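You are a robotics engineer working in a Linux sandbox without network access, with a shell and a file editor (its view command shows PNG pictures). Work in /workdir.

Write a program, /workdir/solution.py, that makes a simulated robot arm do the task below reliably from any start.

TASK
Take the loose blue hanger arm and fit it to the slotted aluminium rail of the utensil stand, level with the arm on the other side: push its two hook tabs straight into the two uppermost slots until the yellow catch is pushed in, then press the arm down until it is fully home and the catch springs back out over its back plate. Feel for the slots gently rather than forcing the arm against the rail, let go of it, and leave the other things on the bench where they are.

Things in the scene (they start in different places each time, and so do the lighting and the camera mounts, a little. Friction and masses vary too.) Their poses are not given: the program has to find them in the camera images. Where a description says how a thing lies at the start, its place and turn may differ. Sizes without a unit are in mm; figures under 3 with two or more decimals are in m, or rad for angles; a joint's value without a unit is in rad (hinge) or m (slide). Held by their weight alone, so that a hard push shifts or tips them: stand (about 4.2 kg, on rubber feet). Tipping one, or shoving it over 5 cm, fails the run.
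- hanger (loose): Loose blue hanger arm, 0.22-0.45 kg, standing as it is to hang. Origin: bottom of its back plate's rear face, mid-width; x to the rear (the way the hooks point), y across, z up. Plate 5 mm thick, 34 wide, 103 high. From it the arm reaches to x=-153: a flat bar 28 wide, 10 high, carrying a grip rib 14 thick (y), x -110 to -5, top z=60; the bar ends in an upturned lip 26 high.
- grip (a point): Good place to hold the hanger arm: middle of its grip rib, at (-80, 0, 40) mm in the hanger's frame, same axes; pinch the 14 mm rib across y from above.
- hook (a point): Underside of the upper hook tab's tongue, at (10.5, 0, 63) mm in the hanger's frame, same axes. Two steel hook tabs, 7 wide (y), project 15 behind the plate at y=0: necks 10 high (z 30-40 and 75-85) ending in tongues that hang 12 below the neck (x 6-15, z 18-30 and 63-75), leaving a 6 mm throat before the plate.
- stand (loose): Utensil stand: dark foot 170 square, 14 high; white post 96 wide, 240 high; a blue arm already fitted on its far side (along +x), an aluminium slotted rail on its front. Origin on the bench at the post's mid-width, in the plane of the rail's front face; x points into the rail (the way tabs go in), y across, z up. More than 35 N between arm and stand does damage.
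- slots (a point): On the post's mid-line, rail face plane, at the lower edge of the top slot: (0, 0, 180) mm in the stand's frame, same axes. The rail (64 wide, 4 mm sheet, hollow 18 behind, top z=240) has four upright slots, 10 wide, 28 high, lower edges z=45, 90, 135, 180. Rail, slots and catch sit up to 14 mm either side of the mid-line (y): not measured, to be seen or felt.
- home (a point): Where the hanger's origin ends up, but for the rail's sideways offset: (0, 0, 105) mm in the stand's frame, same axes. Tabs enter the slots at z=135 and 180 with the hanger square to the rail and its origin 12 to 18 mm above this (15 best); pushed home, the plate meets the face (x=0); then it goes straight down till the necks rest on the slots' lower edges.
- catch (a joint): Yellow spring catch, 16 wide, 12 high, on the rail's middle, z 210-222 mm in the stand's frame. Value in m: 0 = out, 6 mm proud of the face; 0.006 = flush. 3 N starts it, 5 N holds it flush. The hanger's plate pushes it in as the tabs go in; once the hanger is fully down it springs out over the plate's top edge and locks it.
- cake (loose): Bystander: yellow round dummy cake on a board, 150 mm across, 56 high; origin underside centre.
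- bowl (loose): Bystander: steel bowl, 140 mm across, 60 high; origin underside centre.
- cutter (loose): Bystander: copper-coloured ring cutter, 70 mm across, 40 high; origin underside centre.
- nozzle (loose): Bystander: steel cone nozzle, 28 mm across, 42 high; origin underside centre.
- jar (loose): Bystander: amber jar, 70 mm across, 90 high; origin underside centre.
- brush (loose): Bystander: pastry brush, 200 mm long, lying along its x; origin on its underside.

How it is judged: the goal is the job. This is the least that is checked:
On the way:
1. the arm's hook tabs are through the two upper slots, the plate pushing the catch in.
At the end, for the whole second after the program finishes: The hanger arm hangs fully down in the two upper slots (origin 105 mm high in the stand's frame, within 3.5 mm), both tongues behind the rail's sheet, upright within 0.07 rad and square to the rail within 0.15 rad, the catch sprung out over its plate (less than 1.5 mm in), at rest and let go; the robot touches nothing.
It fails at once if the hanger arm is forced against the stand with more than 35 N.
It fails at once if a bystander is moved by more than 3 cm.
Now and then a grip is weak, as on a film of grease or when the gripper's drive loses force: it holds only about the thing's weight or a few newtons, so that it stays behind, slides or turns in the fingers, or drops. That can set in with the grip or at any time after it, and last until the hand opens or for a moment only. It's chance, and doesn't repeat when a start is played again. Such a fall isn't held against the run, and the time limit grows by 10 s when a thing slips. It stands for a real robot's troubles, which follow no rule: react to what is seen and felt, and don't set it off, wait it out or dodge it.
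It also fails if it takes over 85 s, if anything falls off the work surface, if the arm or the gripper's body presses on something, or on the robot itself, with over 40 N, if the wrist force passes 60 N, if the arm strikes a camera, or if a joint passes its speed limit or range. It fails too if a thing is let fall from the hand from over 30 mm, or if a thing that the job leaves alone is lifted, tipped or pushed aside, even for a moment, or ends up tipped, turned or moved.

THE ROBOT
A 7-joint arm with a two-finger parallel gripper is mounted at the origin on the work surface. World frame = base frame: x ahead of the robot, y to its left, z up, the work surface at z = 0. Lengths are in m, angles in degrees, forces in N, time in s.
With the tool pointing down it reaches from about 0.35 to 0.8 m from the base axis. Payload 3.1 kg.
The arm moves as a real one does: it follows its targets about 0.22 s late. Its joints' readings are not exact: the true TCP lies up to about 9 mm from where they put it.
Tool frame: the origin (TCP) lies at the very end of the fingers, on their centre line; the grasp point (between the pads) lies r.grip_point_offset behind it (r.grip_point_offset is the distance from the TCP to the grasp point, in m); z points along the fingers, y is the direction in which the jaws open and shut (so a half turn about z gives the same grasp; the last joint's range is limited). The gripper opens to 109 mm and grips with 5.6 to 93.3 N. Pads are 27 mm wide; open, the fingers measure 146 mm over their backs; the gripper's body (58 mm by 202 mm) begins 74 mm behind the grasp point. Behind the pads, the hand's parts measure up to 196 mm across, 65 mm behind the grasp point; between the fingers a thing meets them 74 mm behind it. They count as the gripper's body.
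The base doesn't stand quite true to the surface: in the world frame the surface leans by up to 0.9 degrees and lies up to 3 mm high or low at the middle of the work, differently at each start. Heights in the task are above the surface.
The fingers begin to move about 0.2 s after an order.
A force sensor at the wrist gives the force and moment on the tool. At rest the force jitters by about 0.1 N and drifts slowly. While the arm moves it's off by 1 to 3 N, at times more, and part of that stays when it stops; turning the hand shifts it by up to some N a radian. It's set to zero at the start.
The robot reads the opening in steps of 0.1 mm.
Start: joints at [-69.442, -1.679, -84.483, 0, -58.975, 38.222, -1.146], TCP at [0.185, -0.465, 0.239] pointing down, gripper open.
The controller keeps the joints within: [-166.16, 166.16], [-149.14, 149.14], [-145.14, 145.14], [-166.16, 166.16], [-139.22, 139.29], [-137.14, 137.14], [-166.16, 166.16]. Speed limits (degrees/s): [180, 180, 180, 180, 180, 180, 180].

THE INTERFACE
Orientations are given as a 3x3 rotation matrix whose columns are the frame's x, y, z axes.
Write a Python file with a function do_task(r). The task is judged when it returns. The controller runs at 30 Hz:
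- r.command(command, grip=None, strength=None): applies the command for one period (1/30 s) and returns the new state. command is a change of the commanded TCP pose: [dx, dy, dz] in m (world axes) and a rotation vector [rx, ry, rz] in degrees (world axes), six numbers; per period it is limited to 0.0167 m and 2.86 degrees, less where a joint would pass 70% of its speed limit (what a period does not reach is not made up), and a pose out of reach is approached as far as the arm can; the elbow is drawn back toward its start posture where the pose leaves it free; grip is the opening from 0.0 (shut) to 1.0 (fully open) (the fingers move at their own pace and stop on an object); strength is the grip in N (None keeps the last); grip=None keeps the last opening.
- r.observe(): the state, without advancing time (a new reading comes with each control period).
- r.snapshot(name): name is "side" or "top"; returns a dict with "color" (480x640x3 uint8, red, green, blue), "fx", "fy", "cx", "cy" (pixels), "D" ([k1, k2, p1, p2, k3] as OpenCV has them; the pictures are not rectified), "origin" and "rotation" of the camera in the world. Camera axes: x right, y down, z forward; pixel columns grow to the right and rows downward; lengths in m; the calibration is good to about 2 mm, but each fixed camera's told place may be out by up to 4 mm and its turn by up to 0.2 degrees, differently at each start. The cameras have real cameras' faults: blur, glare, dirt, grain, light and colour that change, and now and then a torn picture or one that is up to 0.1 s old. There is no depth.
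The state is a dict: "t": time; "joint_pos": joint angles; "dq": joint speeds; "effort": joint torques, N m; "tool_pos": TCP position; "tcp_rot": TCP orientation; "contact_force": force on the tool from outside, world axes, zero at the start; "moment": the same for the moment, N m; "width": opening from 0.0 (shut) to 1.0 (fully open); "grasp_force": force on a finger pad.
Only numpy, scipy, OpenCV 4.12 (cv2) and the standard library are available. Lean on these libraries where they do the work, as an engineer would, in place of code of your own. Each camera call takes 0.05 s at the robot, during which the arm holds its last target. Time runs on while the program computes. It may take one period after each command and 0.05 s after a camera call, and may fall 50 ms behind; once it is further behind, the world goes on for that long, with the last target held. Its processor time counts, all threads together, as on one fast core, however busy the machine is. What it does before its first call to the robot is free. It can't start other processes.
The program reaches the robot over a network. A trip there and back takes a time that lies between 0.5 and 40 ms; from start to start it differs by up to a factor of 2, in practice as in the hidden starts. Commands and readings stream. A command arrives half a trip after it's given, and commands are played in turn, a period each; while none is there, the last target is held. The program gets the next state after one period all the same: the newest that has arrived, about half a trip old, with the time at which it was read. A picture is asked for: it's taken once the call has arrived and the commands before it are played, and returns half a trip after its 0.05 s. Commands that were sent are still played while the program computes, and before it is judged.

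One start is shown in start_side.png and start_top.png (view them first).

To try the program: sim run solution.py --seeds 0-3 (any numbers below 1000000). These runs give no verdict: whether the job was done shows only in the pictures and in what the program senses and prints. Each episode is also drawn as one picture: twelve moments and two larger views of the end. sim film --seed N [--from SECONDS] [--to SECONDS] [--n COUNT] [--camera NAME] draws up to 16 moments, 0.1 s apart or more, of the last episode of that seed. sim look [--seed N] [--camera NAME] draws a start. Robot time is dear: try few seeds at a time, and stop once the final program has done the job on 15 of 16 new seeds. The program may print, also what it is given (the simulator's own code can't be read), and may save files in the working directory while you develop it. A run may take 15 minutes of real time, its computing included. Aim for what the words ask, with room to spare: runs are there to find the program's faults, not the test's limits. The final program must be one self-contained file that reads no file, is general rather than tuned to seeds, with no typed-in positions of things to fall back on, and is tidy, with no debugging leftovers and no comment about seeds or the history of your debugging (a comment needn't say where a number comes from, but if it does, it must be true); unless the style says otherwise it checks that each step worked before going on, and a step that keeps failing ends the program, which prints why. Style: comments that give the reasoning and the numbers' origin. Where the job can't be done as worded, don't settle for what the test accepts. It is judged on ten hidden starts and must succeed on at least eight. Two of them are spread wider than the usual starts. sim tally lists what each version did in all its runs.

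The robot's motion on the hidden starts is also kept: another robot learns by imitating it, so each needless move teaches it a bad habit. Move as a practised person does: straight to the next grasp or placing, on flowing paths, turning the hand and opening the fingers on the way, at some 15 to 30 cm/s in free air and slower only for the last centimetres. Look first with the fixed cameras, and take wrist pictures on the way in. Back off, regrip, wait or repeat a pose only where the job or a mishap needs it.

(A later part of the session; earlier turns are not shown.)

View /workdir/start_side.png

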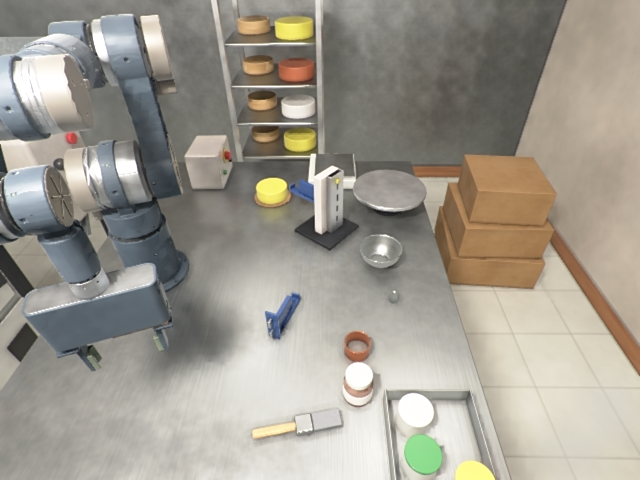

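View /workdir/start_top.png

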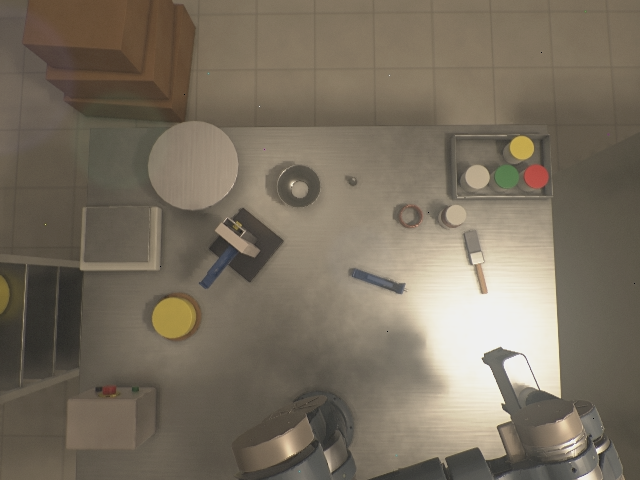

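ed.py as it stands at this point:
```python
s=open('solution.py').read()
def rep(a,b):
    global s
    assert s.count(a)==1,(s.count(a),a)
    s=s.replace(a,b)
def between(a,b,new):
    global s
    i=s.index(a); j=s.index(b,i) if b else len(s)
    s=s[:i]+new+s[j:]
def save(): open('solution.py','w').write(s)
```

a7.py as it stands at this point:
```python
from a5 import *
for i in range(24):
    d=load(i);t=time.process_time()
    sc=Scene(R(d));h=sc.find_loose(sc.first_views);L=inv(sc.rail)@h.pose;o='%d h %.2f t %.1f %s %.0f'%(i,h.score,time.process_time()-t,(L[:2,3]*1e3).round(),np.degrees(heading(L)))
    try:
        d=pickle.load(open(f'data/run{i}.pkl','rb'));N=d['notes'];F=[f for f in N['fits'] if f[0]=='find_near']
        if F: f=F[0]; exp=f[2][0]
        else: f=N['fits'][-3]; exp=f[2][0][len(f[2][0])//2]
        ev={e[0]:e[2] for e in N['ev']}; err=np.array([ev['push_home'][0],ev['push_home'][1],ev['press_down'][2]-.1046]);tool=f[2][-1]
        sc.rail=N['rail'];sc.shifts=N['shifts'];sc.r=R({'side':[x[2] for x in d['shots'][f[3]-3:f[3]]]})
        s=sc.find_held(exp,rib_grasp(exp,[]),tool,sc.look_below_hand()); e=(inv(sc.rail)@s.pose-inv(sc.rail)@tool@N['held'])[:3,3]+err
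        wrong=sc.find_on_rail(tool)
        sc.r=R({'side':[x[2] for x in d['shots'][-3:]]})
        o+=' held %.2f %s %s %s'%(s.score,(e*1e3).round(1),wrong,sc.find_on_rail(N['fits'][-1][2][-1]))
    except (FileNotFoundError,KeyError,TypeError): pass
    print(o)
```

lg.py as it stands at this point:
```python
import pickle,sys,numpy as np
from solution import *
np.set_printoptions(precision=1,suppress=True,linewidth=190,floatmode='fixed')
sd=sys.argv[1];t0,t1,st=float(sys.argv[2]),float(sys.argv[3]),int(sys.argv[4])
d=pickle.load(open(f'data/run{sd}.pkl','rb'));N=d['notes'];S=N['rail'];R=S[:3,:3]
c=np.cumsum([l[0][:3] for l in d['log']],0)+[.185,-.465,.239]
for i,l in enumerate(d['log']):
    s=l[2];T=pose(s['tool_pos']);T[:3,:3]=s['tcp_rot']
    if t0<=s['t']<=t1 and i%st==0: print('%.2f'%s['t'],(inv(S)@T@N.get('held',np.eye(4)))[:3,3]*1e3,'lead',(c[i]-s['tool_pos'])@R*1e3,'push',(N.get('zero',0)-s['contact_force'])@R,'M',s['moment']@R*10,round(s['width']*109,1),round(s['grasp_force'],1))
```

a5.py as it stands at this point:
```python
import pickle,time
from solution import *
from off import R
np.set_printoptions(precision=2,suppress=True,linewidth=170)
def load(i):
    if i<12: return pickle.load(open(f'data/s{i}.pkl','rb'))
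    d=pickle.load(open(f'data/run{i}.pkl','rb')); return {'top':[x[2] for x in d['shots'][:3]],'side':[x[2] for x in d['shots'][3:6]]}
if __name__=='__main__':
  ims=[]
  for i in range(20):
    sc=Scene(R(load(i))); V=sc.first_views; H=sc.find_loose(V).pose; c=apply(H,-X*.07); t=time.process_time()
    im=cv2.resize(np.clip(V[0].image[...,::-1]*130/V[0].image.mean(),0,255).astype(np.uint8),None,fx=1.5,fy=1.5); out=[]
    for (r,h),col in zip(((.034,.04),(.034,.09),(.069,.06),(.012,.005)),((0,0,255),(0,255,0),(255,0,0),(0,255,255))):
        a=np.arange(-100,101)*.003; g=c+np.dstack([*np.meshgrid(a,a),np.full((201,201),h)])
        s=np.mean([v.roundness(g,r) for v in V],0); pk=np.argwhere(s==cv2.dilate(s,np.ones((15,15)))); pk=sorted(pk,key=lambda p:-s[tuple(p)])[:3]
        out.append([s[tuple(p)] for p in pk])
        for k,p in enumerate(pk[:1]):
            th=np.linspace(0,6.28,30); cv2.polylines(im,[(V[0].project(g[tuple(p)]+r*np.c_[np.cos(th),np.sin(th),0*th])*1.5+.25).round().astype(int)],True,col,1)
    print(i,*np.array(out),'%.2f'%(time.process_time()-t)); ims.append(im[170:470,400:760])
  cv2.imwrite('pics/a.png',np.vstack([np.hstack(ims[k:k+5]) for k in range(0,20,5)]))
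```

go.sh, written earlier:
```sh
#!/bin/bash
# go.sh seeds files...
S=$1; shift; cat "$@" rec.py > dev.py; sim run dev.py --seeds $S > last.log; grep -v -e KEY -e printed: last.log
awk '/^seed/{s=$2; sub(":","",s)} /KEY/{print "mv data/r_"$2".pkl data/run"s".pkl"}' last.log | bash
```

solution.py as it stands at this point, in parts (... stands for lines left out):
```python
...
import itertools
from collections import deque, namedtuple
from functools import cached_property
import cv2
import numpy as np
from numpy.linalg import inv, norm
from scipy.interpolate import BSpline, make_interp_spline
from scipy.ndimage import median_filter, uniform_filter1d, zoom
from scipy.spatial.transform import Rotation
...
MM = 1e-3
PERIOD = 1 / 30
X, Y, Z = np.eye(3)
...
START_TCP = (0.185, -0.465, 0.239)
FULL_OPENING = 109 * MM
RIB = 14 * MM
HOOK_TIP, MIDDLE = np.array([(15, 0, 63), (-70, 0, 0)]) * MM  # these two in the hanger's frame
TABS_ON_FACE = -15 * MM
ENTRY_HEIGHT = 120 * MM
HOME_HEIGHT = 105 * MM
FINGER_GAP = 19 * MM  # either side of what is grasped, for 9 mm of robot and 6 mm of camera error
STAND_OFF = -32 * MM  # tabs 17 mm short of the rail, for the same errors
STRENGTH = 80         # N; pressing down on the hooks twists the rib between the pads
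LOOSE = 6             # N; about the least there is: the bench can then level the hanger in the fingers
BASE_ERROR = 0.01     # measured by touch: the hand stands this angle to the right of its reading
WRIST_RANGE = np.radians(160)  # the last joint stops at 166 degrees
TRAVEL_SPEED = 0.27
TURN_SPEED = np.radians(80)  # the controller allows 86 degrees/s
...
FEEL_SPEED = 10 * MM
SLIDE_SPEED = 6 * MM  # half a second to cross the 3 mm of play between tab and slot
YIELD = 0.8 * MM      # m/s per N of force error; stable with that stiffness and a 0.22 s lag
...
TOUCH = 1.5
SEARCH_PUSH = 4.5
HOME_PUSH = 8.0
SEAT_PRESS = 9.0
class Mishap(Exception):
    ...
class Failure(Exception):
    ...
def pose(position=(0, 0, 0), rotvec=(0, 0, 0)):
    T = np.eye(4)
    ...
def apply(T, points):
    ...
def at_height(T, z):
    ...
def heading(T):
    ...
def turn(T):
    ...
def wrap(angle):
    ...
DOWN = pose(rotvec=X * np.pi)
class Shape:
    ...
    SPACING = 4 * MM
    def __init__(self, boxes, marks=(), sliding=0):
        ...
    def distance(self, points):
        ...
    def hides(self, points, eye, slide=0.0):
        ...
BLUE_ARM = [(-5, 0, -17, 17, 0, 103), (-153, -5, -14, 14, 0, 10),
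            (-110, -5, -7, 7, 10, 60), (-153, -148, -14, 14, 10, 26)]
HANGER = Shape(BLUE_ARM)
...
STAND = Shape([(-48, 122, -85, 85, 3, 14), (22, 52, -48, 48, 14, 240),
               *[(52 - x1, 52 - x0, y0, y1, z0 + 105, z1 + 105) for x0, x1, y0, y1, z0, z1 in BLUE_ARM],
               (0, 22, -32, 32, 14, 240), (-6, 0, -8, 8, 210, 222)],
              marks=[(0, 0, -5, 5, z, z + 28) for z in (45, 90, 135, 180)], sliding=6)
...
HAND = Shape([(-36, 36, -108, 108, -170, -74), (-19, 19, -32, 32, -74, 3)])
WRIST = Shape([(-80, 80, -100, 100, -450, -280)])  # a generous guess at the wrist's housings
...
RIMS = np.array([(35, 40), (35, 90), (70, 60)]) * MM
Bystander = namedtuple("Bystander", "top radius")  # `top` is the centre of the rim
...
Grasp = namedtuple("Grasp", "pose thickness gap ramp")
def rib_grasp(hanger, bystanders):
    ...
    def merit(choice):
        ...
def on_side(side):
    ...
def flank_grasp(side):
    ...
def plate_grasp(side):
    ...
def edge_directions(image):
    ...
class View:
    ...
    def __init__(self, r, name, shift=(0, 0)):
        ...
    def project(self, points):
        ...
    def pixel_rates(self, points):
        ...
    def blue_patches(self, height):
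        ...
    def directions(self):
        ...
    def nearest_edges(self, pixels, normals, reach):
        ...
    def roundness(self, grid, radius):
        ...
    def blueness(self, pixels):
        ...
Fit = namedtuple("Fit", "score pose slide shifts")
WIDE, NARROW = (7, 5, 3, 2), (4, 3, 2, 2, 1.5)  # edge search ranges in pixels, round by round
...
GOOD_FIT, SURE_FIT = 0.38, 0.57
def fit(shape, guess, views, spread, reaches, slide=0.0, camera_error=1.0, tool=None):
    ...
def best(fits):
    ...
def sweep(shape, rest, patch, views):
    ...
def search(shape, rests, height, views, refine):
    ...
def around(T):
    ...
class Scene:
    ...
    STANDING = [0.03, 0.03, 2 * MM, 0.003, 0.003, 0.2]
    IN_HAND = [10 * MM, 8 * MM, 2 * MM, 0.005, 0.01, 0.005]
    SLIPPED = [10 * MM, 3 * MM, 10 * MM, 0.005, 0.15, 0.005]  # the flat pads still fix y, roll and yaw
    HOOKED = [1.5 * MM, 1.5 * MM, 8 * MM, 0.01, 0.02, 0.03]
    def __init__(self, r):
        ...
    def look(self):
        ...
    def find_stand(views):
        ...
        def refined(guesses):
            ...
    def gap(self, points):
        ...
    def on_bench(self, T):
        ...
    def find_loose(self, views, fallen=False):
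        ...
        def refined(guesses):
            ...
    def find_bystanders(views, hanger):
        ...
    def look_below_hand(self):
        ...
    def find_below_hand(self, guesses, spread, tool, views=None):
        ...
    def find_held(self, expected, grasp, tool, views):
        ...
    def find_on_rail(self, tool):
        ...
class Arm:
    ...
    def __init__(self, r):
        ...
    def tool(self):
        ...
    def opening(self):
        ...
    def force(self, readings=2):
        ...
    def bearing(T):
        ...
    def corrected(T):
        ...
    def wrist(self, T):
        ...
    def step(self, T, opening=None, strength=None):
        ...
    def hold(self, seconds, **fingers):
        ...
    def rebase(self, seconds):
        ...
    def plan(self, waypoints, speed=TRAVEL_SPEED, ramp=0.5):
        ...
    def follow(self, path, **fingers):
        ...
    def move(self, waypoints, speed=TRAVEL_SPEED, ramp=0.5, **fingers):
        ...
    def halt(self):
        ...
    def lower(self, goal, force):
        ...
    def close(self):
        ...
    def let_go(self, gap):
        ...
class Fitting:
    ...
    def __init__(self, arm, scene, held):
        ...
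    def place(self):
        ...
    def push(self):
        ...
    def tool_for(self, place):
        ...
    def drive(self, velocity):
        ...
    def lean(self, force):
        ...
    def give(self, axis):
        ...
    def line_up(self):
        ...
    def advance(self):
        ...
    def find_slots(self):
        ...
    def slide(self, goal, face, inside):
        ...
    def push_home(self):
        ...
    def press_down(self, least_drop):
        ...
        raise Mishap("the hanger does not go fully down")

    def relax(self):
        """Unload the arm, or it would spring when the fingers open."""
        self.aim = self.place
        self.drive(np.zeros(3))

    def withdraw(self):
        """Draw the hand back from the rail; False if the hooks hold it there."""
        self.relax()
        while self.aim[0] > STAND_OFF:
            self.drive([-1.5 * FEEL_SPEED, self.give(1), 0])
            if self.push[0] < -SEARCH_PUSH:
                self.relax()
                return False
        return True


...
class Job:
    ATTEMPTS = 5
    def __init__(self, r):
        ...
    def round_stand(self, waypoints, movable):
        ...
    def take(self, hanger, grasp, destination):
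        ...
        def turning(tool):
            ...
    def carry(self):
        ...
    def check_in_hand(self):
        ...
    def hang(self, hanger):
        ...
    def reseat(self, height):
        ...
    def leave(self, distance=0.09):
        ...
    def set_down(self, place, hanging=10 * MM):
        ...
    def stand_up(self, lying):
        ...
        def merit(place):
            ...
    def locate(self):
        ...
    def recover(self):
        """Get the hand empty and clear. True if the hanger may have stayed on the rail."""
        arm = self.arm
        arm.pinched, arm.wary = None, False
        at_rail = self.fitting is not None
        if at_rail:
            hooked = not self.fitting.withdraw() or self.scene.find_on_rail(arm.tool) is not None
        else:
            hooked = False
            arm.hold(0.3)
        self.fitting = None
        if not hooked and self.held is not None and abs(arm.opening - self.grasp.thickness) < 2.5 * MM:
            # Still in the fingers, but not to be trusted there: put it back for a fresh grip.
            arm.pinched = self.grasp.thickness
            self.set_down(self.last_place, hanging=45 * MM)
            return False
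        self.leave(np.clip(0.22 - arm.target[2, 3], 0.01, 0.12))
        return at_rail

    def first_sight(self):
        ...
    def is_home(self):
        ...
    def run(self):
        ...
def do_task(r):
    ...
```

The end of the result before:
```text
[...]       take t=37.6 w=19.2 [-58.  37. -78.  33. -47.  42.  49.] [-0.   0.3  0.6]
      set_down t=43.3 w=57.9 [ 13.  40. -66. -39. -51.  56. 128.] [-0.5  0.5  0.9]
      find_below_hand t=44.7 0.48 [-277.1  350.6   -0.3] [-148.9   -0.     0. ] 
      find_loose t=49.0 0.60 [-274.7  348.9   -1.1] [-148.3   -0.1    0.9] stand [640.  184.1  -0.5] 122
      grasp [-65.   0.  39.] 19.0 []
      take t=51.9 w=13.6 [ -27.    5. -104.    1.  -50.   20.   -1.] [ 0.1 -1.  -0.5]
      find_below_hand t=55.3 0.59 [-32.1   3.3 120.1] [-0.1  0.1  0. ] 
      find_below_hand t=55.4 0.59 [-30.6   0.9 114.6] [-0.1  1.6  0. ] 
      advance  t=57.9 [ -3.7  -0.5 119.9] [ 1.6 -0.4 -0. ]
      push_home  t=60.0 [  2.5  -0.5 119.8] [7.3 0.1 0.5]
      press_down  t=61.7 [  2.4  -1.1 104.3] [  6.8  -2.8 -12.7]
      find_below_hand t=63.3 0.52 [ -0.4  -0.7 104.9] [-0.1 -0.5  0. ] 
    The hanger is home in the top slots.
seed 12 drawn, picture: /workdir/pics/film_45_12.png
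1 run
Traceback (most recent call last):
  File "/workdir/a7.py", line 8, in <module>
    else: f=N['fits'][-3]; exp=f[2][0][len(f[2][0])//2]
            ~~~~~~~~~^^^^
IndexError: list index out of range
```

```bash
cd /workdir; python3 - <<'E'
from ed import *
rep('''            hooked = not self.fitting.withdraw() or self.scene.find_on_rail(arm.tool) is not None
''','''            # Weak fingers slide off a hooked hanger unfelt. To one camera a hanger just in front
            # of the rail can look hooked, so its weight has to be gone from the hand as well.
            hooked = not self.fitting.withdraw() or (self.fitting.unburdened() and self.scene.find_on_rail(arm.tool))
''')
rep('''    def withdraw(self):''','''    def unburdened(self):
        """Whether most of the hanger's weight, 2.2 N at least, has left the hand."""
        return (self.arm.force(8) - self.zero)[2] > 1.4

    def withdraw(self):''')
save()
E
sed -i 's/TypeError)/TypeError,IndexError)/; s/range(24)/range(12,24)/' a7.py; OMP_NUM_THREADS=1 python3 a7.py
cat > injE.py <<'E'

# breaks off half way down, reports the hanger as high once, and finally tugs upward
_pd=Fitting.press_down
def _p2(s,least_drop):
    _pd(s,least_drop); z=s.place[2]
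    while s.push[2]<6 and s.place[2]<z+.008: s.drive([s.lean(0),s.give(1),.005])
    print('TUG rose %.1f mm, force %.1f'%((s.place[2]-z)*1e3,s.push[2]))
    while s.push[2]>-4: s.drive([s.lean(0),s.give(1),-.005])
    s.relax()
def _p(s,least_drop):
    Fitting.press_down=_p2
    for _ in range(26): s.drive([s.lean(7),s.give(1),-.01])
    f=Scene.find_on_rail
    def g(sc,t): Scene.find_on_rail=f; print('really',f(sc,t)); return .110
    Scene.find_on_rail=g
    raise Mishap('test break-off')
Fitting.press_down=_p
E
cat > injF.py <<'E'

# the hanger is grasped askew, as if it had turned 14 degrees in the fingers
_take=Job.take
def _t(s,h,g,d):
    Job.take=_take; P=pose(g.pose[:3,3]); _take(s,h@P@pose(rotvec=-Y*.25)@inv(P),g,d); s.last_place=h
Job.take=_t
E
./go.sh 24 solution.py trace.py injE.py; ./go.sh 23 solution.py trace.py injF.py
```

```bash
cd /workdir; sed -n '/^# -* moving/,$p' solution.py
```

```text
12 h 0.70 t 0.8 [-206.  186.] -49 held 0.59 [ 2.5 -0.5 -0.3] 0.11417600159882157 0.1049486508323614
13 h 0.48 t 1.8 [-276.  203.] 98 held 0.37 [ 0.2 -1.3  0.6] None 0.10556195560460095
14 h 0.70 t 0.7 [ -0. 237.] 44 held 0.71 [ 0.4  2.3 -0.6] 0.11459576270153643 0.10120887091168881
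15 h 0.56 t 1.6 [-320.  286.] 139 held 0.63 [-0.1  0.8  1.8] None 0.10547138270896506
16 h 0.71 t 0.8 [-310.  337.] 165 held 0.60 [-0.5 -0.4  0.8] 0.11247906781301525 0.10342713985285726
17 h 0.48 t 1.8 [-105.  168.] 20 held 0.60 [ 1.4 -0.7 -0.2] 0.11431488178591723 0.10389554646098746
18 h 0.69 t 0.7 [-188.  321.] 65 held 0.59 [ 1.8 -0.5  0.7] 0.1131671225602928 0.10331176541697953
19 h 0.53 t 1.5 [-417.  323.] 100 held 0.59 [ 1.1 -0.7  0.8] None 0.10412781875549695
20 h 0.67 t 0.7 [-131.  244.] -107 held 0.66 [-0.8  1.6  4.6] 0.10617058385203595 0.10537970096158938
21 h 0.76 t 0.8 [-310.  250.] 105 held 0.68 [-1.7  4.2  0.8] 0.11033961478610035 0.10320004864692137
22 h 0.63 t 0.9 [-346.  416.] 109 held 0.53 [-0.7 -0.5  1.7] None 0.1042782345892622
23 h 0.55 t 1.5 [-361.  260.] -145
seed 24: ran (24.56 s, 1.72 s of it while the program computed)
  peaks (forces smoothed over 0.04 s; joint_speed as a share of its limit): {'wrist_N': 10.33, 'joint_speed': 0.23}
      find_loose t=2.0 0.56 [-187.   217.9   -0.3] [5. 0. 0.] stand [482.7 283.2  -1.1] 132
      grasp [-65.   0.  39.] 19.0 []
      take t=5.5 w=13.6 [  -7.    7. -102.    0.  -49.   21.   36.] [-1.  -0.6  1.9]
      find_below_hand t=8.1 0.33 [-34.1   0.9 119. ] [-0.1 -0.1 -0. ] 
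      find_below_hand t=8.1 0.33 [-32.5   0.1 118.2] [-0.1 -0.7  0. ] 
      advance  t=10.8 [ -2.3  -0.4 119.9] [ 2.  -0.2 -0.1]
      push_home  t=12.7 [  3.6  -0.4 119.9] [ 7.3 -0.6  0.6]
    Mishap: test break-off.
      withdraw False t=14.3 [  1.6  -0.8 115.2] [-6.9  1.2 -0.5]
      find_below_hand t=15.8 0.48 [ -0.2   0.  104.8] [-0.6 -0.8 -0. ] 
    really 0.10476209004471218
      grasp [-65.   0.  39.] 19.0 []
      take t=17.1 w=13.6 [ 23.  13. -82.   0. -50.  34.  71.] [-1.3 -1.3  2.5]
      press_down  t=21.1 [18.7 -1.9 98.1] [ 2.6 -0.9 -6.1]
    Mishap: the hanger does not go fully down.
      withdraw False t=21.7 [17.4 -1.8 97.3] [-4.7 -1.2 -2.8]
      find_below_hand t=23.2 0.48 [ -0.5  -0.4 105. ] [-0.3 -1.  -0. ] 
    The hanger is home in the top slots.
seed 24 drawn, picture: /workdir/pics/film_46_24.png
1 run
seed 23: ran (32.19 s, 1.62 s of it while the program computed)
  peaks (forces smoothed over 0.04 s; joint_speed as a share of its limit): {'wrist_N': 12.46, 'joint_speed': 0.35}
      find_loose t=1.8 0.55 [-361.3  259.9    0.2] [-145.1   -0.     0. ] stand [560.1 273.2   0. ] 138
      grasp [-65.   0.  39.] 19.0 [array([ 38.3, -68.2,  39.6])]
      take t=5.2 w=13.6 [-16.  11. -99.   3. -41.  14. -11.] [-3.   1.8  4.1]
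      find_below_hand t=8.6 0.37 [-36.3  -3.6 119.9] [-0.   0.1 -0.1] 
      find_below_hand t=8.7 0.70 [-46.5  -0.5 101. ] [-0.1 13.9 -0.1] 
    Mishap: the hanger has shifted in the fingers.
      set_down t=17.5 w=52.0 [-15.  20. -74.  -0. -48.  38.  -8.] [-1.6  1.8  0.5]
      find_below_hand t=17.7 0.80 [-362.9  261.1   -1. ] [-145.2   -0.     0. ] 
      grasp [-65.   0.  39.] 19.0 [array([ 37.8, -66.3,  40.8])]
      take t=19.2 w=13.6 [-15.  26. -80.  -0. -43.  31.  -8.] [-2.1  1.9  4. ]
      find_below_hand t=22.6 0.69 [-38.    3.3 119.2] [ 0.   0.1 -0. ] 
      find_below_hand t=22.7 0.69 [-36.1   0.2 116. ] [ 0.   0.4 -0. ] 
      advance  t=24.5 [-13.1  -0.5 119.9] [ 1.8 -0.2  0.5]
      advance  t=25.6 [ -4.1  -1.8 119.6] [ 2.1 -0.3 -0.1]
      push_home  t=27.4 [  1.9  -1.7 119.6] [ 7.1 -0.1  1. ]
      press_down  t=29.2 [  1.9  -2.5 103.3] [  6.1  -2.7 -13.7]
      find_below_hand t=30.8 0.62 [ -0.6  -0.5 102.3] [ 0.3 -0.3  0.1] 
    The hanger is home in the top slots.
seed 23 drawn, picture: /workdir/pics/film_47_23.png
1 run
```

```text
# ---------------------------------------------------------------- moving

class Arm:
    """Turns poses and paths into the controller's small steps."""

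    def __init__(self, r):
        self.r = r
        self.state = r.observe()
        self.forces = deque([self.state["contact_force"]], maxlen=8)
        # Until it first moves the arm sags up to 13 mm off its target, the stated start pose.
        self.target = pose(START_TCP, Z * heading(self.tool)) @ DOWN
        self.pinched = None  # the thickness between the pads while something is held
        self.wary = False    # whether a sagging grip is reason enough to break off
        self.weak_periods = 0
        # With the tool down: its heading = its bearing from the base - last joint + this constant.
        self.wrist_zero = (heading(self.tool) - self.bearing(self.tool)
                           + np.radians(self.state["joint_pos"][6]))

    @property
    def tool(self):
        T = pose(self.state["tool_pos"])
        T[:3, :3] = self.state["tcp_rot"]
        return T

    @property
    def opening(self):
        return self.state["width"] * FULL_OPENING

    def force(self, readings=2):
        return np.mean(list(self.forces)[-readings:], axis=0)

    @staticmethod
    def bearing(T):
        return np.arctan2(T[1, 3], T[0, 3])

    @staticmethod
    def corrected(T):
        """The pose to ask for so that the tool gets to T, where no camera guides it."""
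        return pose(BASE_ERROR * np.cross(Z, T[:3, 3])) @ T

    def wrist(self, T):
        """The last joint's angle for tool pose T."""
        return wrap(self.bearing(T) + self.wrist_zero - heading(T))

    def step(self, T, opening=None, strength=None):
        change = np.r_[T[:3, 3] - self.target[:3, 3], np.degrees(turn(T @ inv(self.target)))]
        grip = None if opening is None else opening / FULL_OPENING
        self.state = self.r.command(change, grip=grip, strength=strength)
        self.forces.append(self.state["contact_force"])
        self.target = T
        if self.pinched:
            if self.opening < self.pinched - 3 * MM:
                raise Mishap("the hanger slipped out of the fingers")
            self.weak_periods = self.weak_periods + 1 if self.state["grasp_force"] < 0.6 * STRENGTH else 0
            if self.wary and self.weak_periods > 3:
                raise Mishap("the grip has lost its force")

    def hold(self, seconds, **fingers):
        for _ in range(round(seconds / PERIOD)):
            self.step(self.target, **fingers)

    def rebase(self, seconds):
        """Commands are relative: at rest in free air, count them from where the tool really is."""
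        self.hold(seconds)
        self.target = self.tool

    def plan(self, waypoints, speed=TRAVEL_SPEED, ramp=0.5):
        """A pose per period on a spline that rounds the waypoints and ends on the last."""
        controls = []
        for T in (self.target, *waypoints):
            _, pitch, roll = Rotation.from_matrix((T @ DOWN)[:3, :3]).as_euler("ZYX")
            # This heading is unwrapped so that the last joint never turns through its stop.
            controls.append([*T[:3, 3], self.bearing(T) + self.wrist_zero - self.wrist(T), pitch, roll])
        degree = min(len(waypoints), 2)
        knots = np.pad(np.linspace(0, 1, len(controls) - degree + 1), degree, mode="edge")
        curve = BSpline(knots, controls, degree)(np.linspace(0, 1, 200))
        change = np.diff(curve, axis=0)
        pace = np.maximum(norm(change[:, :3], axis=1) / speed, norm(change[:, 3:], axis=1) / TURN_SPEED)
        times = np.r_[0, np.cumsum(pace + 1e-6)]
        ticks = make_interp_spline(times, curve, k=1)(np.linspace(0, times[-1], int(times[-1] / PERIOD) + 2))
        # A running mean turns the sudden start and stop into even ramps.
        half = round(ramp / PERIOD / 2)
        ticks = uniform_filter1d(np.pad(ticks, ((half, half), (0, 0)), mode="edge"), 2 * half + 1, 0, mode="nearest")
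        path = np.tile(np.eye(4), (len(ticks), 1, 1))
        path[:, :3, 3] = ticks[:, :3]
        path[:, :3, :3] = Rotation.from_euler("ZYX", ticks[:, 3:]).as_matrix()
        return path[1:] @ DOWN

    def follow(self, path, **fingers):
        """Play a path through free air. The load and the sensor's errors stay well under 22 N."""
        trail = deque(np.linspace(self.tool[:3, 3], self.target[:3, 3], 5), maxlen=round(0.7 / PERIOD))
        for T in path:
            self.step(T, **fingers)
            trail.append(T[:3, 3])
            if norm(np.array(trail) - self.tool[:3, 3], axis=1).min() > 25 * MM:  # steps were lost at a limit
                self.rebase(0.5)
                raise Mishap("the arm cannot follow its path")
            if norm(self.force()) > 22 and norm(self.force()) > norm(self.force(8)) + 1:
                self.halt()
                raise Mishap("something is in the way")

    def move(self, waypoints, speed=TRAVEL_SPEED, ramp=0.5, **fingers):
        self.follow(self.plan(waypoints, speed, ramp), **fingers)

    def halt(self):
        """Call back the target, which runs ahead of the arm."""
        for T in self.plan([self.tool], speed=0.45, ramp=0):
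            self.step(T)

    def lower(self, goal, force):
        """Creep to `goal`, but stop once the bench pushes back with `force`."""
        before = self.force(8)[2]
        for T in self.plan([goal], speed=1.5 * FEEL_SPEED, ramp=0.1):
            self.step(T)
            if self.force()[2] - before > force:
                self.halt()
                return

    def close(self):
        """Shut the fingers, and tell whether they came to rest with a firm grip."""
        for _ in range(round(1.2 / PERIOD)):
            before = self.opening
            self.step(self.target, opening=0, strength=STRENGTH)
            if self.state["grasp_force"] > 0.8 * STRENGTH and abs(before - self.opening) < 0.2 * MM:
                return True
        return False

    def let_go(self, gap):
        self.pinched = None
        wide = min(max(self.opening, RIB) + 2 * gap, FULL_OPENING)
        for _ in range(round(2 / PERIOD)):
            self.step(self.target, opening=wide, strength=STRENGTH)
            if self.opening > wide - gap:
                return
        raise Failure("the fingers do not open")


# ---------------------------------------------------------------- feeling

class Fitting:
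    """Guides the held hanger by feel. Places and forces are in the rail's frame."""

    def __init__(self, arm, scene, held):
        self.arm, self.rail, self.held = arm, scene.rail, held
        self.zero = arm.force(8)
        self.aim = self.place
        sight = self.place - apply(inv(self.rail), scene.first_views[1].eye)
        self.sight = sight / sight[0]

    @property
    def place(self):
        return (inv(self.rail) @ self.arm.tool @ self.held)[:3, 3]

    @property
    def push(self):
        """The force that the hanger puts on the stand."""
        return (self.zero - self.arm.force()) @ self.rail[:3, :3]

    def tool_for(self, place):
        return self.rail @ pose(place) @ inv(self.held)

    def drive(self, velocity):
        self.aim = self.aim + np.asarray(velocity) * PERIOD
        self.arm.step(self.tool_for(self.aim))

    def lean(self, force):
        """The speed into the rail that brings the push to `force`."""
        return np.clip(YIELD * (force - self.push[0]), -FEEL_SPEED, FEEL_SPEED)

    def give(self, axis):
        """The speed that eases a sideways force; the first 0.7 N may be the sensor's drift."""
        return -YIELD * (self.push[axis] - np.clip(self.push[axis], -0.7, 0.7))

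    def line_up(self):
        self.aim = np.array([TABS_ON_FACE - 7 * MM, 0, ENTRY_HEIGHT])
        self.arm.move([self.tool_for(self.aim)], speed=0.04, ramp=0.2)

    def advance(self):
        """Go straight in until something is felt: the rail's face or the catch."""
        while self.push[0] < TOUCH:
            if self.place[0] > 6 * MM:
                raise Mishap("the rail was not felt where it was seen")
            self.drive([FEEL_SPEED, self.give(1), self.give(2)])
        self.aim[0] = min(self.aim[0], self.place[0] + 1 * MM)  # take back the target's lead

    def find_slots(self):
        """From the first touch, slide lightly over the face until the tabs sink in."""
        touch = self.place
        if touch[0] > TABS_ON_FACE + 3 * MM:
            # This deep it may be the catch, which gives way where the face does not.
            for _ in range(round(1.2 / PERIOD)):
                self.drive([self.lean(HOME_PUSH - 1), self.give(1), self.give(2)])
                if self.place[0] > touch[0] + 2 * MM:
                    return
        # One camera cannot tell distance. The touch does, and so hints how far along the line
        # of sight the hanger was misjudged. Half of the surprise is put down to that.
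        centre = np.array([0, ENTRY_HEIGHT]) + 0.5 * (touch[0] - TABS_ON_FACE) * self.sight[1:]
        side = 1 if centre[0] > touch[1] else -1
        inside = max(touch[0] + 3 * MM, TABS_ON_FACE + 6 * MM)
        # Ever wider rows (mm); 3.5 apart, they cannot miss the 6 mm of play in height.
        for y, z in [(4, 0), (-5, 0), (-5, 3.5), (6, 3.5), (6, -3.5), (-8, -3.5), (-8, 0), (9, 0),
                     (9, 7), (-8, 7), (-8, -7), (9, -7)]:
            if self.slide(centre + np.array([side * y, z]) * MM, touch[0], inside):
                self.advance()
                return
        raise Mishap("the slots were not found")

    def slide(self, goal, face, inside):
        """Slide over the face to `goal` (y, z); True if the tabs sink to depth `inside` on the way."""
        self.aim[1:] = self.place[1:]
        way = (goal - self.aim[1:]) / norm(goal - self.aim[1:])
        for _ in range(round(6 / PERIOD)):
            depth, left = self.place[0], goal - self.place[1:]
            if depth > inside:
                return True
            if self.push[0] < TOUCH:  # the face has gone from under the tabs
                self.drive([FEEL_SPEED if depth > face + 1 * MM else FEEL_SPEED / 2, self.give(1), self.give(2)])
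            elif left @ way < 0.7 * MM or self.push[1:] @ way > SEARCH_PUSH + 1:
                break  # arrived, or one tab has met its slot's wall: friction cannot push back so hard
            else:
                astray = left - (left @ way) * way
                self.drive([self.lean(SEARCH_PUSH), *(way * SLIDE_SPEED + astray)])
        return False

    def push_home(self):
        """Push the catch in until the plate stops on the rail's face."""
        recent = deque(maxlen=round(0.25 / PERIOD))
        for _ in range(round(7 / PERIOD)):
            self.drive([self.lean(HOME_PUSH + 0.5), self.give(1), self.give(2)])
            recent.append(self.place[0])
            if self.place[0] > 10 * MM:
                raise Mishap("the hanger slides in the fingers")
            if len(recent) == recent.maxlen and np.ptp(recent) < 0.3 * MM and self.push[0] > HOME_PUSH - 1:
                return
        raise Mishap("the tabs do not go fully in")

    def press_down(self, least_drop):
        """Slide down the face until the necks rest in the slots, 18 mm lower at most."""
        top, firm = self.place[2], 0
        for _ in range(round(4 / PERIOD)):
            drop, press = top - self.place[2], -self.push[2]
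            speed = 2 * FEEL_SPEED if top - self.aim[2] < least_drop else FEEL_SPEED
            if press > SEAT_PRESS / 2:
                speed = YIELD * (SEAT_PRESS + 1 - press)
            self.drive([self.lean(HOME_PUSH - 1), self.give(1), -speed])
            firm = firm + 1 if press > SEAT_PRESS - 1 else 0
            if drop > 22 * MM:
                raise Mishap("no firm seat was felt")
            if firm >= 5 and drop >= least_drop:
                self.relax()
                return
        raise Mishap("the hanger does not go fully down")

    def relax(self):
        """Unload the arm, or it would spring when the fingers open."""
        self.aim = self.place
        self.drive(np.zeros(3))

    def unburdened(self):
        """Whether most of the hanger's weight, 2.2 N at least, has left the hand."""
        return (self.arm.force(8) - self.zero)[2] > 1.4

    def withdraw(self):
        """Draw the hand back from the rail; False if the hooks hold it there."""
        self.relax()
        while self.aim[0] > STAND_OFF:
            self.drive([-1.5 * FEEL_SPEED, self.give(1), 0])
            if self.push[0] < -SEARCH_PUSH:
                self.relax()
                return False
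        return True


# ---------------------------------------------------------------- the job

class Job:
    ATTEMPTS = 5

    def __init__(self, r):
        self.arm = Arm(r)
        self.lookout = self.arm.target  # from here the arm hides nothing from the cameras
        self.scene = Scene(r)
        self.tip = pose(Z * r.grip_point_offset)
        self.ready = self.scene.rail @ pose([STAND_OFF, 0, ENTRY_HEIGHT])
        self.spot = None     # where the hanger first stood: a place known to be free
        self.bystanders = []
        self.last_place = None
        self.grasp = None
        self.held = None     # the hanger's pose in the tool frame
        self.fitting = None  # set while the hanger may be touching the rail

    def round_stand(self, waypoints, movable):
        """A path with one waypoint drawn back from the rail just far enough to pass the stand."""
        points = HAND.points[::4]
        if self.held is not None:
            points = np.vstack([points, apply(self.held, [*HANGER.points[::4], HOOK_TIP])])
        for swing in np.arange(0.02, 0.2, 0.03):
            way = list(waypoints)
            way[movable] = pose(-swing * self.scene.rail[:3, 0]) @ way[movable]
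            path = self.arm.plan(way)
            # The ends may be near the rail; away from them the gap has to grow to 35 mm.
            from_ends = norm(path[::4, None, :3, 3] - path[[0, -1], :3, 3], axis=2).min(1)
            gaps = [self.scene.gap(apply(T, points)) for T in path[::4]]
            if np.all(gaps >= np.minimum(0.35 * from_ends, 35 * MM)):
                break
        return path

    def take(self, hanger, grasp, destination):
        """Grasp the hanger, with the hand that way round which needs the least turning."""
        arm = self.arm

        def turning(tool):
            angles = np.array([arm.wrist(T) for T in (arm.target, hanger @ tool, destination @ tool)])
            return np.abs(np.diff(angles)) @ [1, 1.5] + 100 * max(np.abs(angles).max() - WRIST_RANGE, 0)

        tool = min((grasp.pose @ pose(rotvec=Z * half) @ self.tip for half in (0, np.pi)), key=turning)
        goal = arm.corrected(hanger @ tool)
        if self.scene.gap(apply(goal, HAND.points)) == 0:
            raise Failure("the hanger lies too close to the stand for the hand")
        self.grasp, self.last_place = grasp, hanger
        # Curve in from above, so that the last part is straight along the fingers.
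        height = np.clip(arm.target[2, 3] - goal[2, 3], 0, 0.17)
        arm.move([goal @ pose(-Z * height), goal @ pose(-Z * 0.3 * height), goal],
                 ramp=grasp.ramp, opening=grasp.thickness + 2 * grasp.gap)
        if not arm.close():
            print("The grip is weak; gripping again.")
            arm.let_go(grasp.gap)
            if not arm.close():
                raise Mishap("the grip stays weak")
        if abs(arm.opening - grasp.thickness) > 2.5 * MM:
            raise Mishap("the fingers did not close on the right place")
        arm.pinched, arm.wary, self.held = grasp.thickness, True, inv(tool)

    def carry(self):
        """Rise clear of the things on the bench, turn, and come in facing the rail."""
        arm = self.arm
        goal = self.ready @ inv(self.held)
        # The hanger sweeps up to 110 mm round the fingers as it turns.
        tallest = max((b.top[2] for b in self.bystanders if norm(b.top[:2] - arm.target[:2, 3]) < b.radius + 0.14),
                      default=0.04)
        rise = [pose(Z * up) @ arm.target for up in (tallest + 0.03, max(tallest + 0.06, 0.125))]
        arm.follow(self.round_stand([*rise, goal, goal], 2))
        arm.hold(0.35)  # the arm runs late

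    def check_in_hand(self):
        """Measure how the hanger sits in the hand. If it cannot be made out, feel has to do."""
        arm = self.arm
        views = self.scene.look_below_hand()
        arm.rebase(2 * PERIOD)
        expected = arm.tool @ self.held
        seen = self.scene.find_held(expected, self.grasp, arm.tool, views)
        if seen.score > GOOD_FIT:
            # These limits lie beyond what the errors of robot and cameras can explain.
            moved = inv(expected @ self.grasp.pose) @ seen.pose @ self.grasp.pose
            if norm(turn(moved)) > 0.07 or abs(moved[2, 3]) > 9 * MM or abs(moved[0, 3]) > 25 * MM:
                raise Mishap("the hanger has shifted in the fingers")
            self.held = inv(arm.tool) @ seen.pose

    def hang(self, hanger):
        self.take(hanger, rib_grasp(hanger, self.bystanders), self.ready)
        self.carry()
        self.check_in_hand()
        self.fitting = Fitting(self.arm, self.scene, self.held)
        self.fitting.line_up()
        self.fitting.advance()
        self.fitting.find_slots()
        self.arm.wary = False  # with the tabs in, going on is safer than going back
        self.fitting.push_home()
        self.fitting.press_down(least_drop=10 * MM)  # 12 mm by the drawing

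    def reseat(self, height):
        """Press home a hanger that is hooked in but not fully down."""
        hanger = self.scene.rail @ pose(Z * height)
        unloaded = self.arm.force(8)
        self.take(hanger, rib_grasp(hanger, []), hanger)
        self.fitting = Fitting(self.arm, self.scene, self.held)
        self.fitting.zero = unloaded
        self.fitting.press_down(least_drop=0)

    def leave(self, distance=0.09):
        """Let go and draw the fingers straight back."""
        self.arm.let_go(self.grasp.gap)
        self.held = self.fitting = None
        self.arm.move([self.arm.target @ pose(-Z * distance)])
        self.arm.hold(0.1)

    def set_down(self, place, hanging=10 * MM):
        """Put the hanger on the bench. It may hang lower than thought by up to `hanging`."""
        arm = self.arm
        goal = arm.corrected(place @ inv(self.held))
        near = pose(Z * hanging) @ goal
        if norm(goal[:2, 3] - arm.target[:2, 3]) < 0.01 and norm(turn(inv(goal) @ arm.target)) < 0.1:
            arm.move([at_height(near, min(near[2, 3], arm.target[2, 3]))])
        else:
            here, there = (at_height(T, max(T[2, 3], 0.17)) for T in (arm.target, goal))
            arm.follow(self.round_stand([here, here, there, pose(Z * 0.03) @ near, near], 1))
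        arm.hold(0.4)
        arm.lower(pose(-Z * 6 * MM) @ goal, force=2)
        arm.pinched = None
        arm.hold(0.4, strength=LOOSE)
        if arm.target[2, 3] > goal[2, 3] + 3 * MM:
            arm.lower(goal, force=10)
        self.last_place = place
        self.leave(0.12)

    def stand_up(self, lying):
        """Raise a hanger from its side: lay it ready on a free spot, then swing it up by its plate."""
        side = np.sign(lying[2, 1])
        lie = on_side(side)
        hand = apply(plate_grasp(side).pose @ self.tip, [*HAND.points[::4], *WRIST.points[::4]])
        body = np.vstack([hand, HANGER.points[::4]])

        def merit(place):
            points = np.vstack([apply(place, body), apply(place @ lie, body)])
            gaps = [np.maximum(norm(points[:, :2] - b.top[:2], axis=1) - b.radius, points[:, 2] - b.top[2]).min()
                    for b in self.bystanders]
            detour = norm(apply(place, MIDDLE) - apply(self.spot, MIDDLE))
            return min(0.06, self.scene.gap(points), *gaps) - 0.1 * detour

        # With the hooks pointing away from the base the forearm's roll makes the swing;
        # across that direction the elbow would run into its stop.
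        places = [self.scene.on_bench(pose(rotvec=Z * (self.arm.bearing(self.spot) + aside)) @ pose(X * reach))
                  for aside in np.linspace(-0.3, 0.3, 7) for reach in (0.5, 0.55, 0.6, 0.65)]
        upright = max(places, key=merit)
        laid = upright @ lie
        self.take(lying, flank_grasp(side), laid)
        self.set_down(laid)
        self.take(laid, plate_grasp(side), upright)
        self.set_down(upright)
        self.arm.move([at_height(pose(upright[:3, 3], Z * heading(self.arm.target)) @ DOWN, 0.2)])

    def locate(self):
        """Find the hanger on the bench after a mishap, and see to it that it stands."""
        arm, scene = self.arm, self.scene
        for _ in range(3):
            seen = scene.find_below_hand(around(scene.on_bench(self.last_place)), scene.STANDING, arm.tool)
            if seen.score > GOOD_FIT + 0.1:  # one camera alone has to be surer
                return seen.pose
            high = at_height(arm.target, self.lookout[2, 3])
            arm.follow(self.round_stand([high, high, self.lookout], 1))
            arm.rebase(0.6)
            seen = scene.find_loose(scene.look(), fallen=True)
            if seen.score > GOOD_FIT and seen.pose[2, 2] > 0.9:
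                return seen.pose
            if seen.score > GOOD_FIT and abs(seen.pose[2, 1]) > 0.9:
                self.stand_up(seen.pose)
        raise Failure("the hanger is not found where it can be picked up")

    def recover(self):
        """Get the hand empty and clear. True if the hanger may have stayed on the rail."""
        arm = self.arm
        arm.pinched, arm.wary = None, False
        at_rail = self.fitting is not None
        if at_rail:
            # Weak fingers slide off a hooked hanger unfelt. To one camera a hanger just in front
            # of the rail can look hooked, so its weight has to be gone from the hand as well.
            hooked = not self.fitting.withdraw() or (self.fitting.unburdened() and self.scene.find_on_rail(arm.tool))
        else:
            hooked = False
            arm.hold(0.3)
        self.fitting = None
        if not hooked and self.held is not None and abs(arm.opening - self.grasp.thickness) < 2.5 * MM:
            # Still in the fingers, but not to be trusted there: put it back for a fresh grip.
            arm.pinched = self.grasp.thickness
            self.set_down(self.last_place, hanging=45 * MM)
            return False
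        self.leave(np.clip(0.22 - arm.target[2, 3], 0.01, 0.12))
        return at_rail

    def first_sight(self):
        views = self.scene.first_views
        for _ in range(3):
            seen = self.scene.find_loose(views)
            if seen.score > GOOD_FIT:
                return seen.pose, self.scene.find_bystanders(views, seen.pose)
            views = self.scene.look()
        raise Failure("the loose hanger cannot be made out in the pictures")

    def is_home(self):
        """Look at the hanger on the rail, and press it down once more if it stands high."""
        for again in (True, False):
            height = self.scene.find_on_rail(self.arm.tool) or self.scene.find_on_rail(self.arm.tool)
            if height is None:
                return False
            if height < HOME_HEIGHT + 3 * MM:
                return True
            if again:
                self.reseat(height)
                self.leave()
        raise Failure("the hanger is hooked in but will not go fully down")

    def run(self):
        self.spot, self.bystanders = self.first_sight()
        self.last_place = self.spot
        for attempt in range(self.ATTEMPTS):
            try:
                if not (attempt and self.recover() and self.is_home()):
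                    self.hang(self.locate() if attempt else self.spot)
                    self.leave()
                    if not self.is_home():
                        raise Mishap("the hanger is not seen on the rail")
                return
            except Mishap as why:
                print(f"Mishap: {why}.")
        self.recover()
        raise Failure(f"not hung after {self.ATTEMPTS} attempts")


def do_task(r):
    try:
        Job(r).run()
        print("The hanger is home in the top slots.")
    except (Failure, Mishap) as why:
        print(f"Stopped: {why}.")
```

```bash
cd /workdir; python3 lg.py 24 16.8 22.4 5; python3 - <<'E'
from a5 import *
d=pickle.load(open('data/run24.pkl','rb'));ims=[]
for k in (3,6,len(d['shots'])-3):
    v=View(R({'side':[x[2] for x in d['shots'][k:k+3]]}),'side')
    ims.append(cv2.resize(np.vstack([v.image[130:260,230:360,::-1],np.dstack([v.blue[130:260,230:360]*800]*3)]).clip(0,255).astype(np.uint8),None,fx=4,fy=4,interpolation=cv2.INTER_CUBIC))
cv2.imwrite('pics/a.png',np.hstack(ims))
o=[]
for i in range(25):
    sc=Scene(R(load(i))); o.append(sc.find_below_hand([sc.rail@pose(Z*z) for z in(.105,.114)],sc.HOOKED,None).score)
print('empty rail',np.array(o))
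E
```

View /workdir/pics/a.png

```text
16.91 [  5.8  -2.3 111.9] lead [-0.3  0.4 -1.5] push [ 0.1 -0.3  0.4] M [ 0.1 -0.2 -0.0] 47.6 0.0
17.07 [  5.7  -2.6 111.0] lead [-0.2  0.6 -0.7] push [ 0.8  1.6 -2.0] M [ 8.5  2.7 -0.2] 17.1 4.3
17.24 [  5.7  -2.1 110.8] lead [ 0.6 -0.1 -0.6] push [ 0.5 -1.9 -4.0] M [ 3.7 -1.3  0.1] 13.6 79.9
17.41 [  5.7  -2.1 110.6] lead [ 1.4  0.2 -1.7] push [ 1.9 -3.3 -6.2] M [6.7 4.0 1.2] 13.6 76.1
17.57 [  6.4  -2.1 109.7] lead [ 1.3  0.5 -1.2] push [ 1.7 -2.9 -6.7] M [6.4 3.6 1.1] 13.6 76.0
17.74 [  7.2  -2.1 108.7] lead [ 1.3  0.8 -0.7] push [ 1.4 -2.3 -6.9] M [5.1 3.3 0.8] 13.6 76.0
17.91 [  7.8  -2.0 107.7] lead [ 1.4  0.9 -0.1] push [ 1.9 -1.8 -6.9] M [4.1 3.4 0.7] 13.6 76.0
18.07 [  8.3  -2.0 107.2] lead [ 1.6  1.0 -0.1] push [ 2.6 -2.0 -6.1] M [3.9 5.3 0.6] 13.6 76.0
18.24 [  8.9  -2.0 106.7] lead [ 1.6  1.1 -0.1] push [ 2.7 -1.5 -5.9] M [3.7 5.8 0.5] 13.6 76.0
18.41 [  9.5  -2.0 106.3] lead [ 1.6  1.2 -0.3] push [ 2.7 -1.3 -6.1] M [3.4 5.8 0.4] 13.6 76.0
18.57 [ 10.0  -2.0 105.8] lead [ 1.6  1.3 -0.3] push [ 2.7 -0.8 -6.2] M [3.1 5.6 0.5] 13.6 76.0
18.74 [ 10.6  -2.0 105.3] lead [ 1.5  1.3 -0.3] push [ 2.8 -0.7 -6.3] M [2.9 5.5 0.3] 13.6 76.0
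18.91 [ 11.2  -2.0 104.8] lead [ 1.5  1.3 -0.3] push [ 3.0 -1.0 -6.4] M [2.6 5.5 0.3] 13.6 76.0
19.07 [ 11.7  -2.0 104.3] lead [ 1.5  1.3 -0.3] push [ 2.7 -1.0 -6.3] M [2.7 5.4 0.3] 13.6 76.0
19.24 [ 12.3  -2.0 103.8] lead [ 1.5  1.3 -0.3] push [ 2.9 -0.7 -6.2] M [2.8 5.4 0.2] 13.6 76.0
19.41 [ 12.9  -2.0 103.3] lead [ 1.5  1.3 -0.3] push [ 2.7 -1.2 -6.4] M [2.7 5.5 0.2] 13.6 76.0
19.57 [ 13.4  -2.0 102.8] lead [ 1.5  1.4 -0.3] push [ 2.9 -0.8 -6.3] M [2.7 5.6 0.1] 13.6 76.0
19.74 [ 14.0  -2.0 102.3] lead [ 1.5  1.4 -0.3] push [ 2.9 -1.0 -6.3] M [2.7 5.5 0.1] 13.6 76.0
19.91 [ 14.5  -2.0 101.8] lead [ 1.5  1.4 -0.3] push [ 2.9 -1.2 -6.2] M [2.6 5.6 0.1] 13.6 76.0
20.07 [ 15.1  -2.0 101.3] lead [ 1.5  1.4 -0.3] push [ 2.8 -0.7 -6.1] M [2.6 5.4 0.2] 13.6 76.0
20.24 [ 15.7  -2.0 100.8] lead [ 1.5  1.4 -0.4] push [ 2.6 -1.0 -6.5] M [2.4 5.5 0.1] 13.6 76.0
20.41 [ 16.2  -1.9 100.3] lead [ 1.5  1.5 -0.3] push [ 2.8 -1.0 -6.3] M [2.4 5.5 0.1] 13.6 76.0
20.57 [16.8 -2.0 99.9] lead [ 1.5  1.5 -0.4] push [ 2.8 -0.9 -6.2] M [2.4 5.4 0.1] 13.6 76.0
20.74 [17.4 -2.0 99.4] lead [ 1.5  1.5 -0.4] push [ 2.7 -0.9 -6.2] M [2.3 5.4 0.2] 13.6 76.0
20.91 [17.9 -2.0 98.9] lead [ 1.5  1.5 -0.4] push [ 2.9 -1.1 -6.0] M [2.3 5.4 0.1] 13.6 76.0
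21.07 [18.5 -1.9 98.4] lead [ 1.5  1.5 -0.4] push [ 2.8 -0.8 -6.2] M [2.2 5.3 0.1] 13.6 76.0
21.24 [19.1 -1.9 97.8] lead [-1.3 -0.2  0.6] push [ 2.9 -0.9 -5.9] M [2.2 5.4 0.1] 13.6 76.0
21.41 [19.1 -1.9 97.8] lead [-3.8 -0.0  0.6] push [ 1.3 -3.0 -6.0] M [6.0 2.8 0.7] 13.6 76.0
21.57 [18.6 -1.8 97.6] lead [-5.8  0.3  1.0] push [-4.0 -1.5 -4.7] M [ 3.0 -8.9  0.3] 13.6 76.0
21.74 [16.2 -1.8 97.2] lead [ 1.7 -0.0  0.7] push [-5.4 -0.6 -1.3] M [  0.4 -11.6  -0.1] 13.6 76.0
21.91 [15.9 -2.0 97.0] lead [2.0 0.0 0.7] push [ 0.8 -2.0  0.2] M [ 1.9  0.7 -0.1] 14.4 0.0
22.07 [17.3 -2.4 96.6] lead [0.6 0.4 1.7] push [0.4 0.3 0.5] M [-0.2  0.0  0.0] 42.0 0.0
22.24 [17.7 -2.7 97.4] lead [ 0.2  0.6 11.1] push [-0.1  0.1  0.3] M [ 0.1 -0.1  0.0] 51.7 0.0
empty rail [0.04 0.09 0.08 0.04 0.08 0.05 0.06 0.07 0.04 0.05 0.05 0.04 0.06 0.04 0.05 0.05 0.05 0.05 0.05 0.05 0.04 0.07 0.09 0.05 0.05]
```

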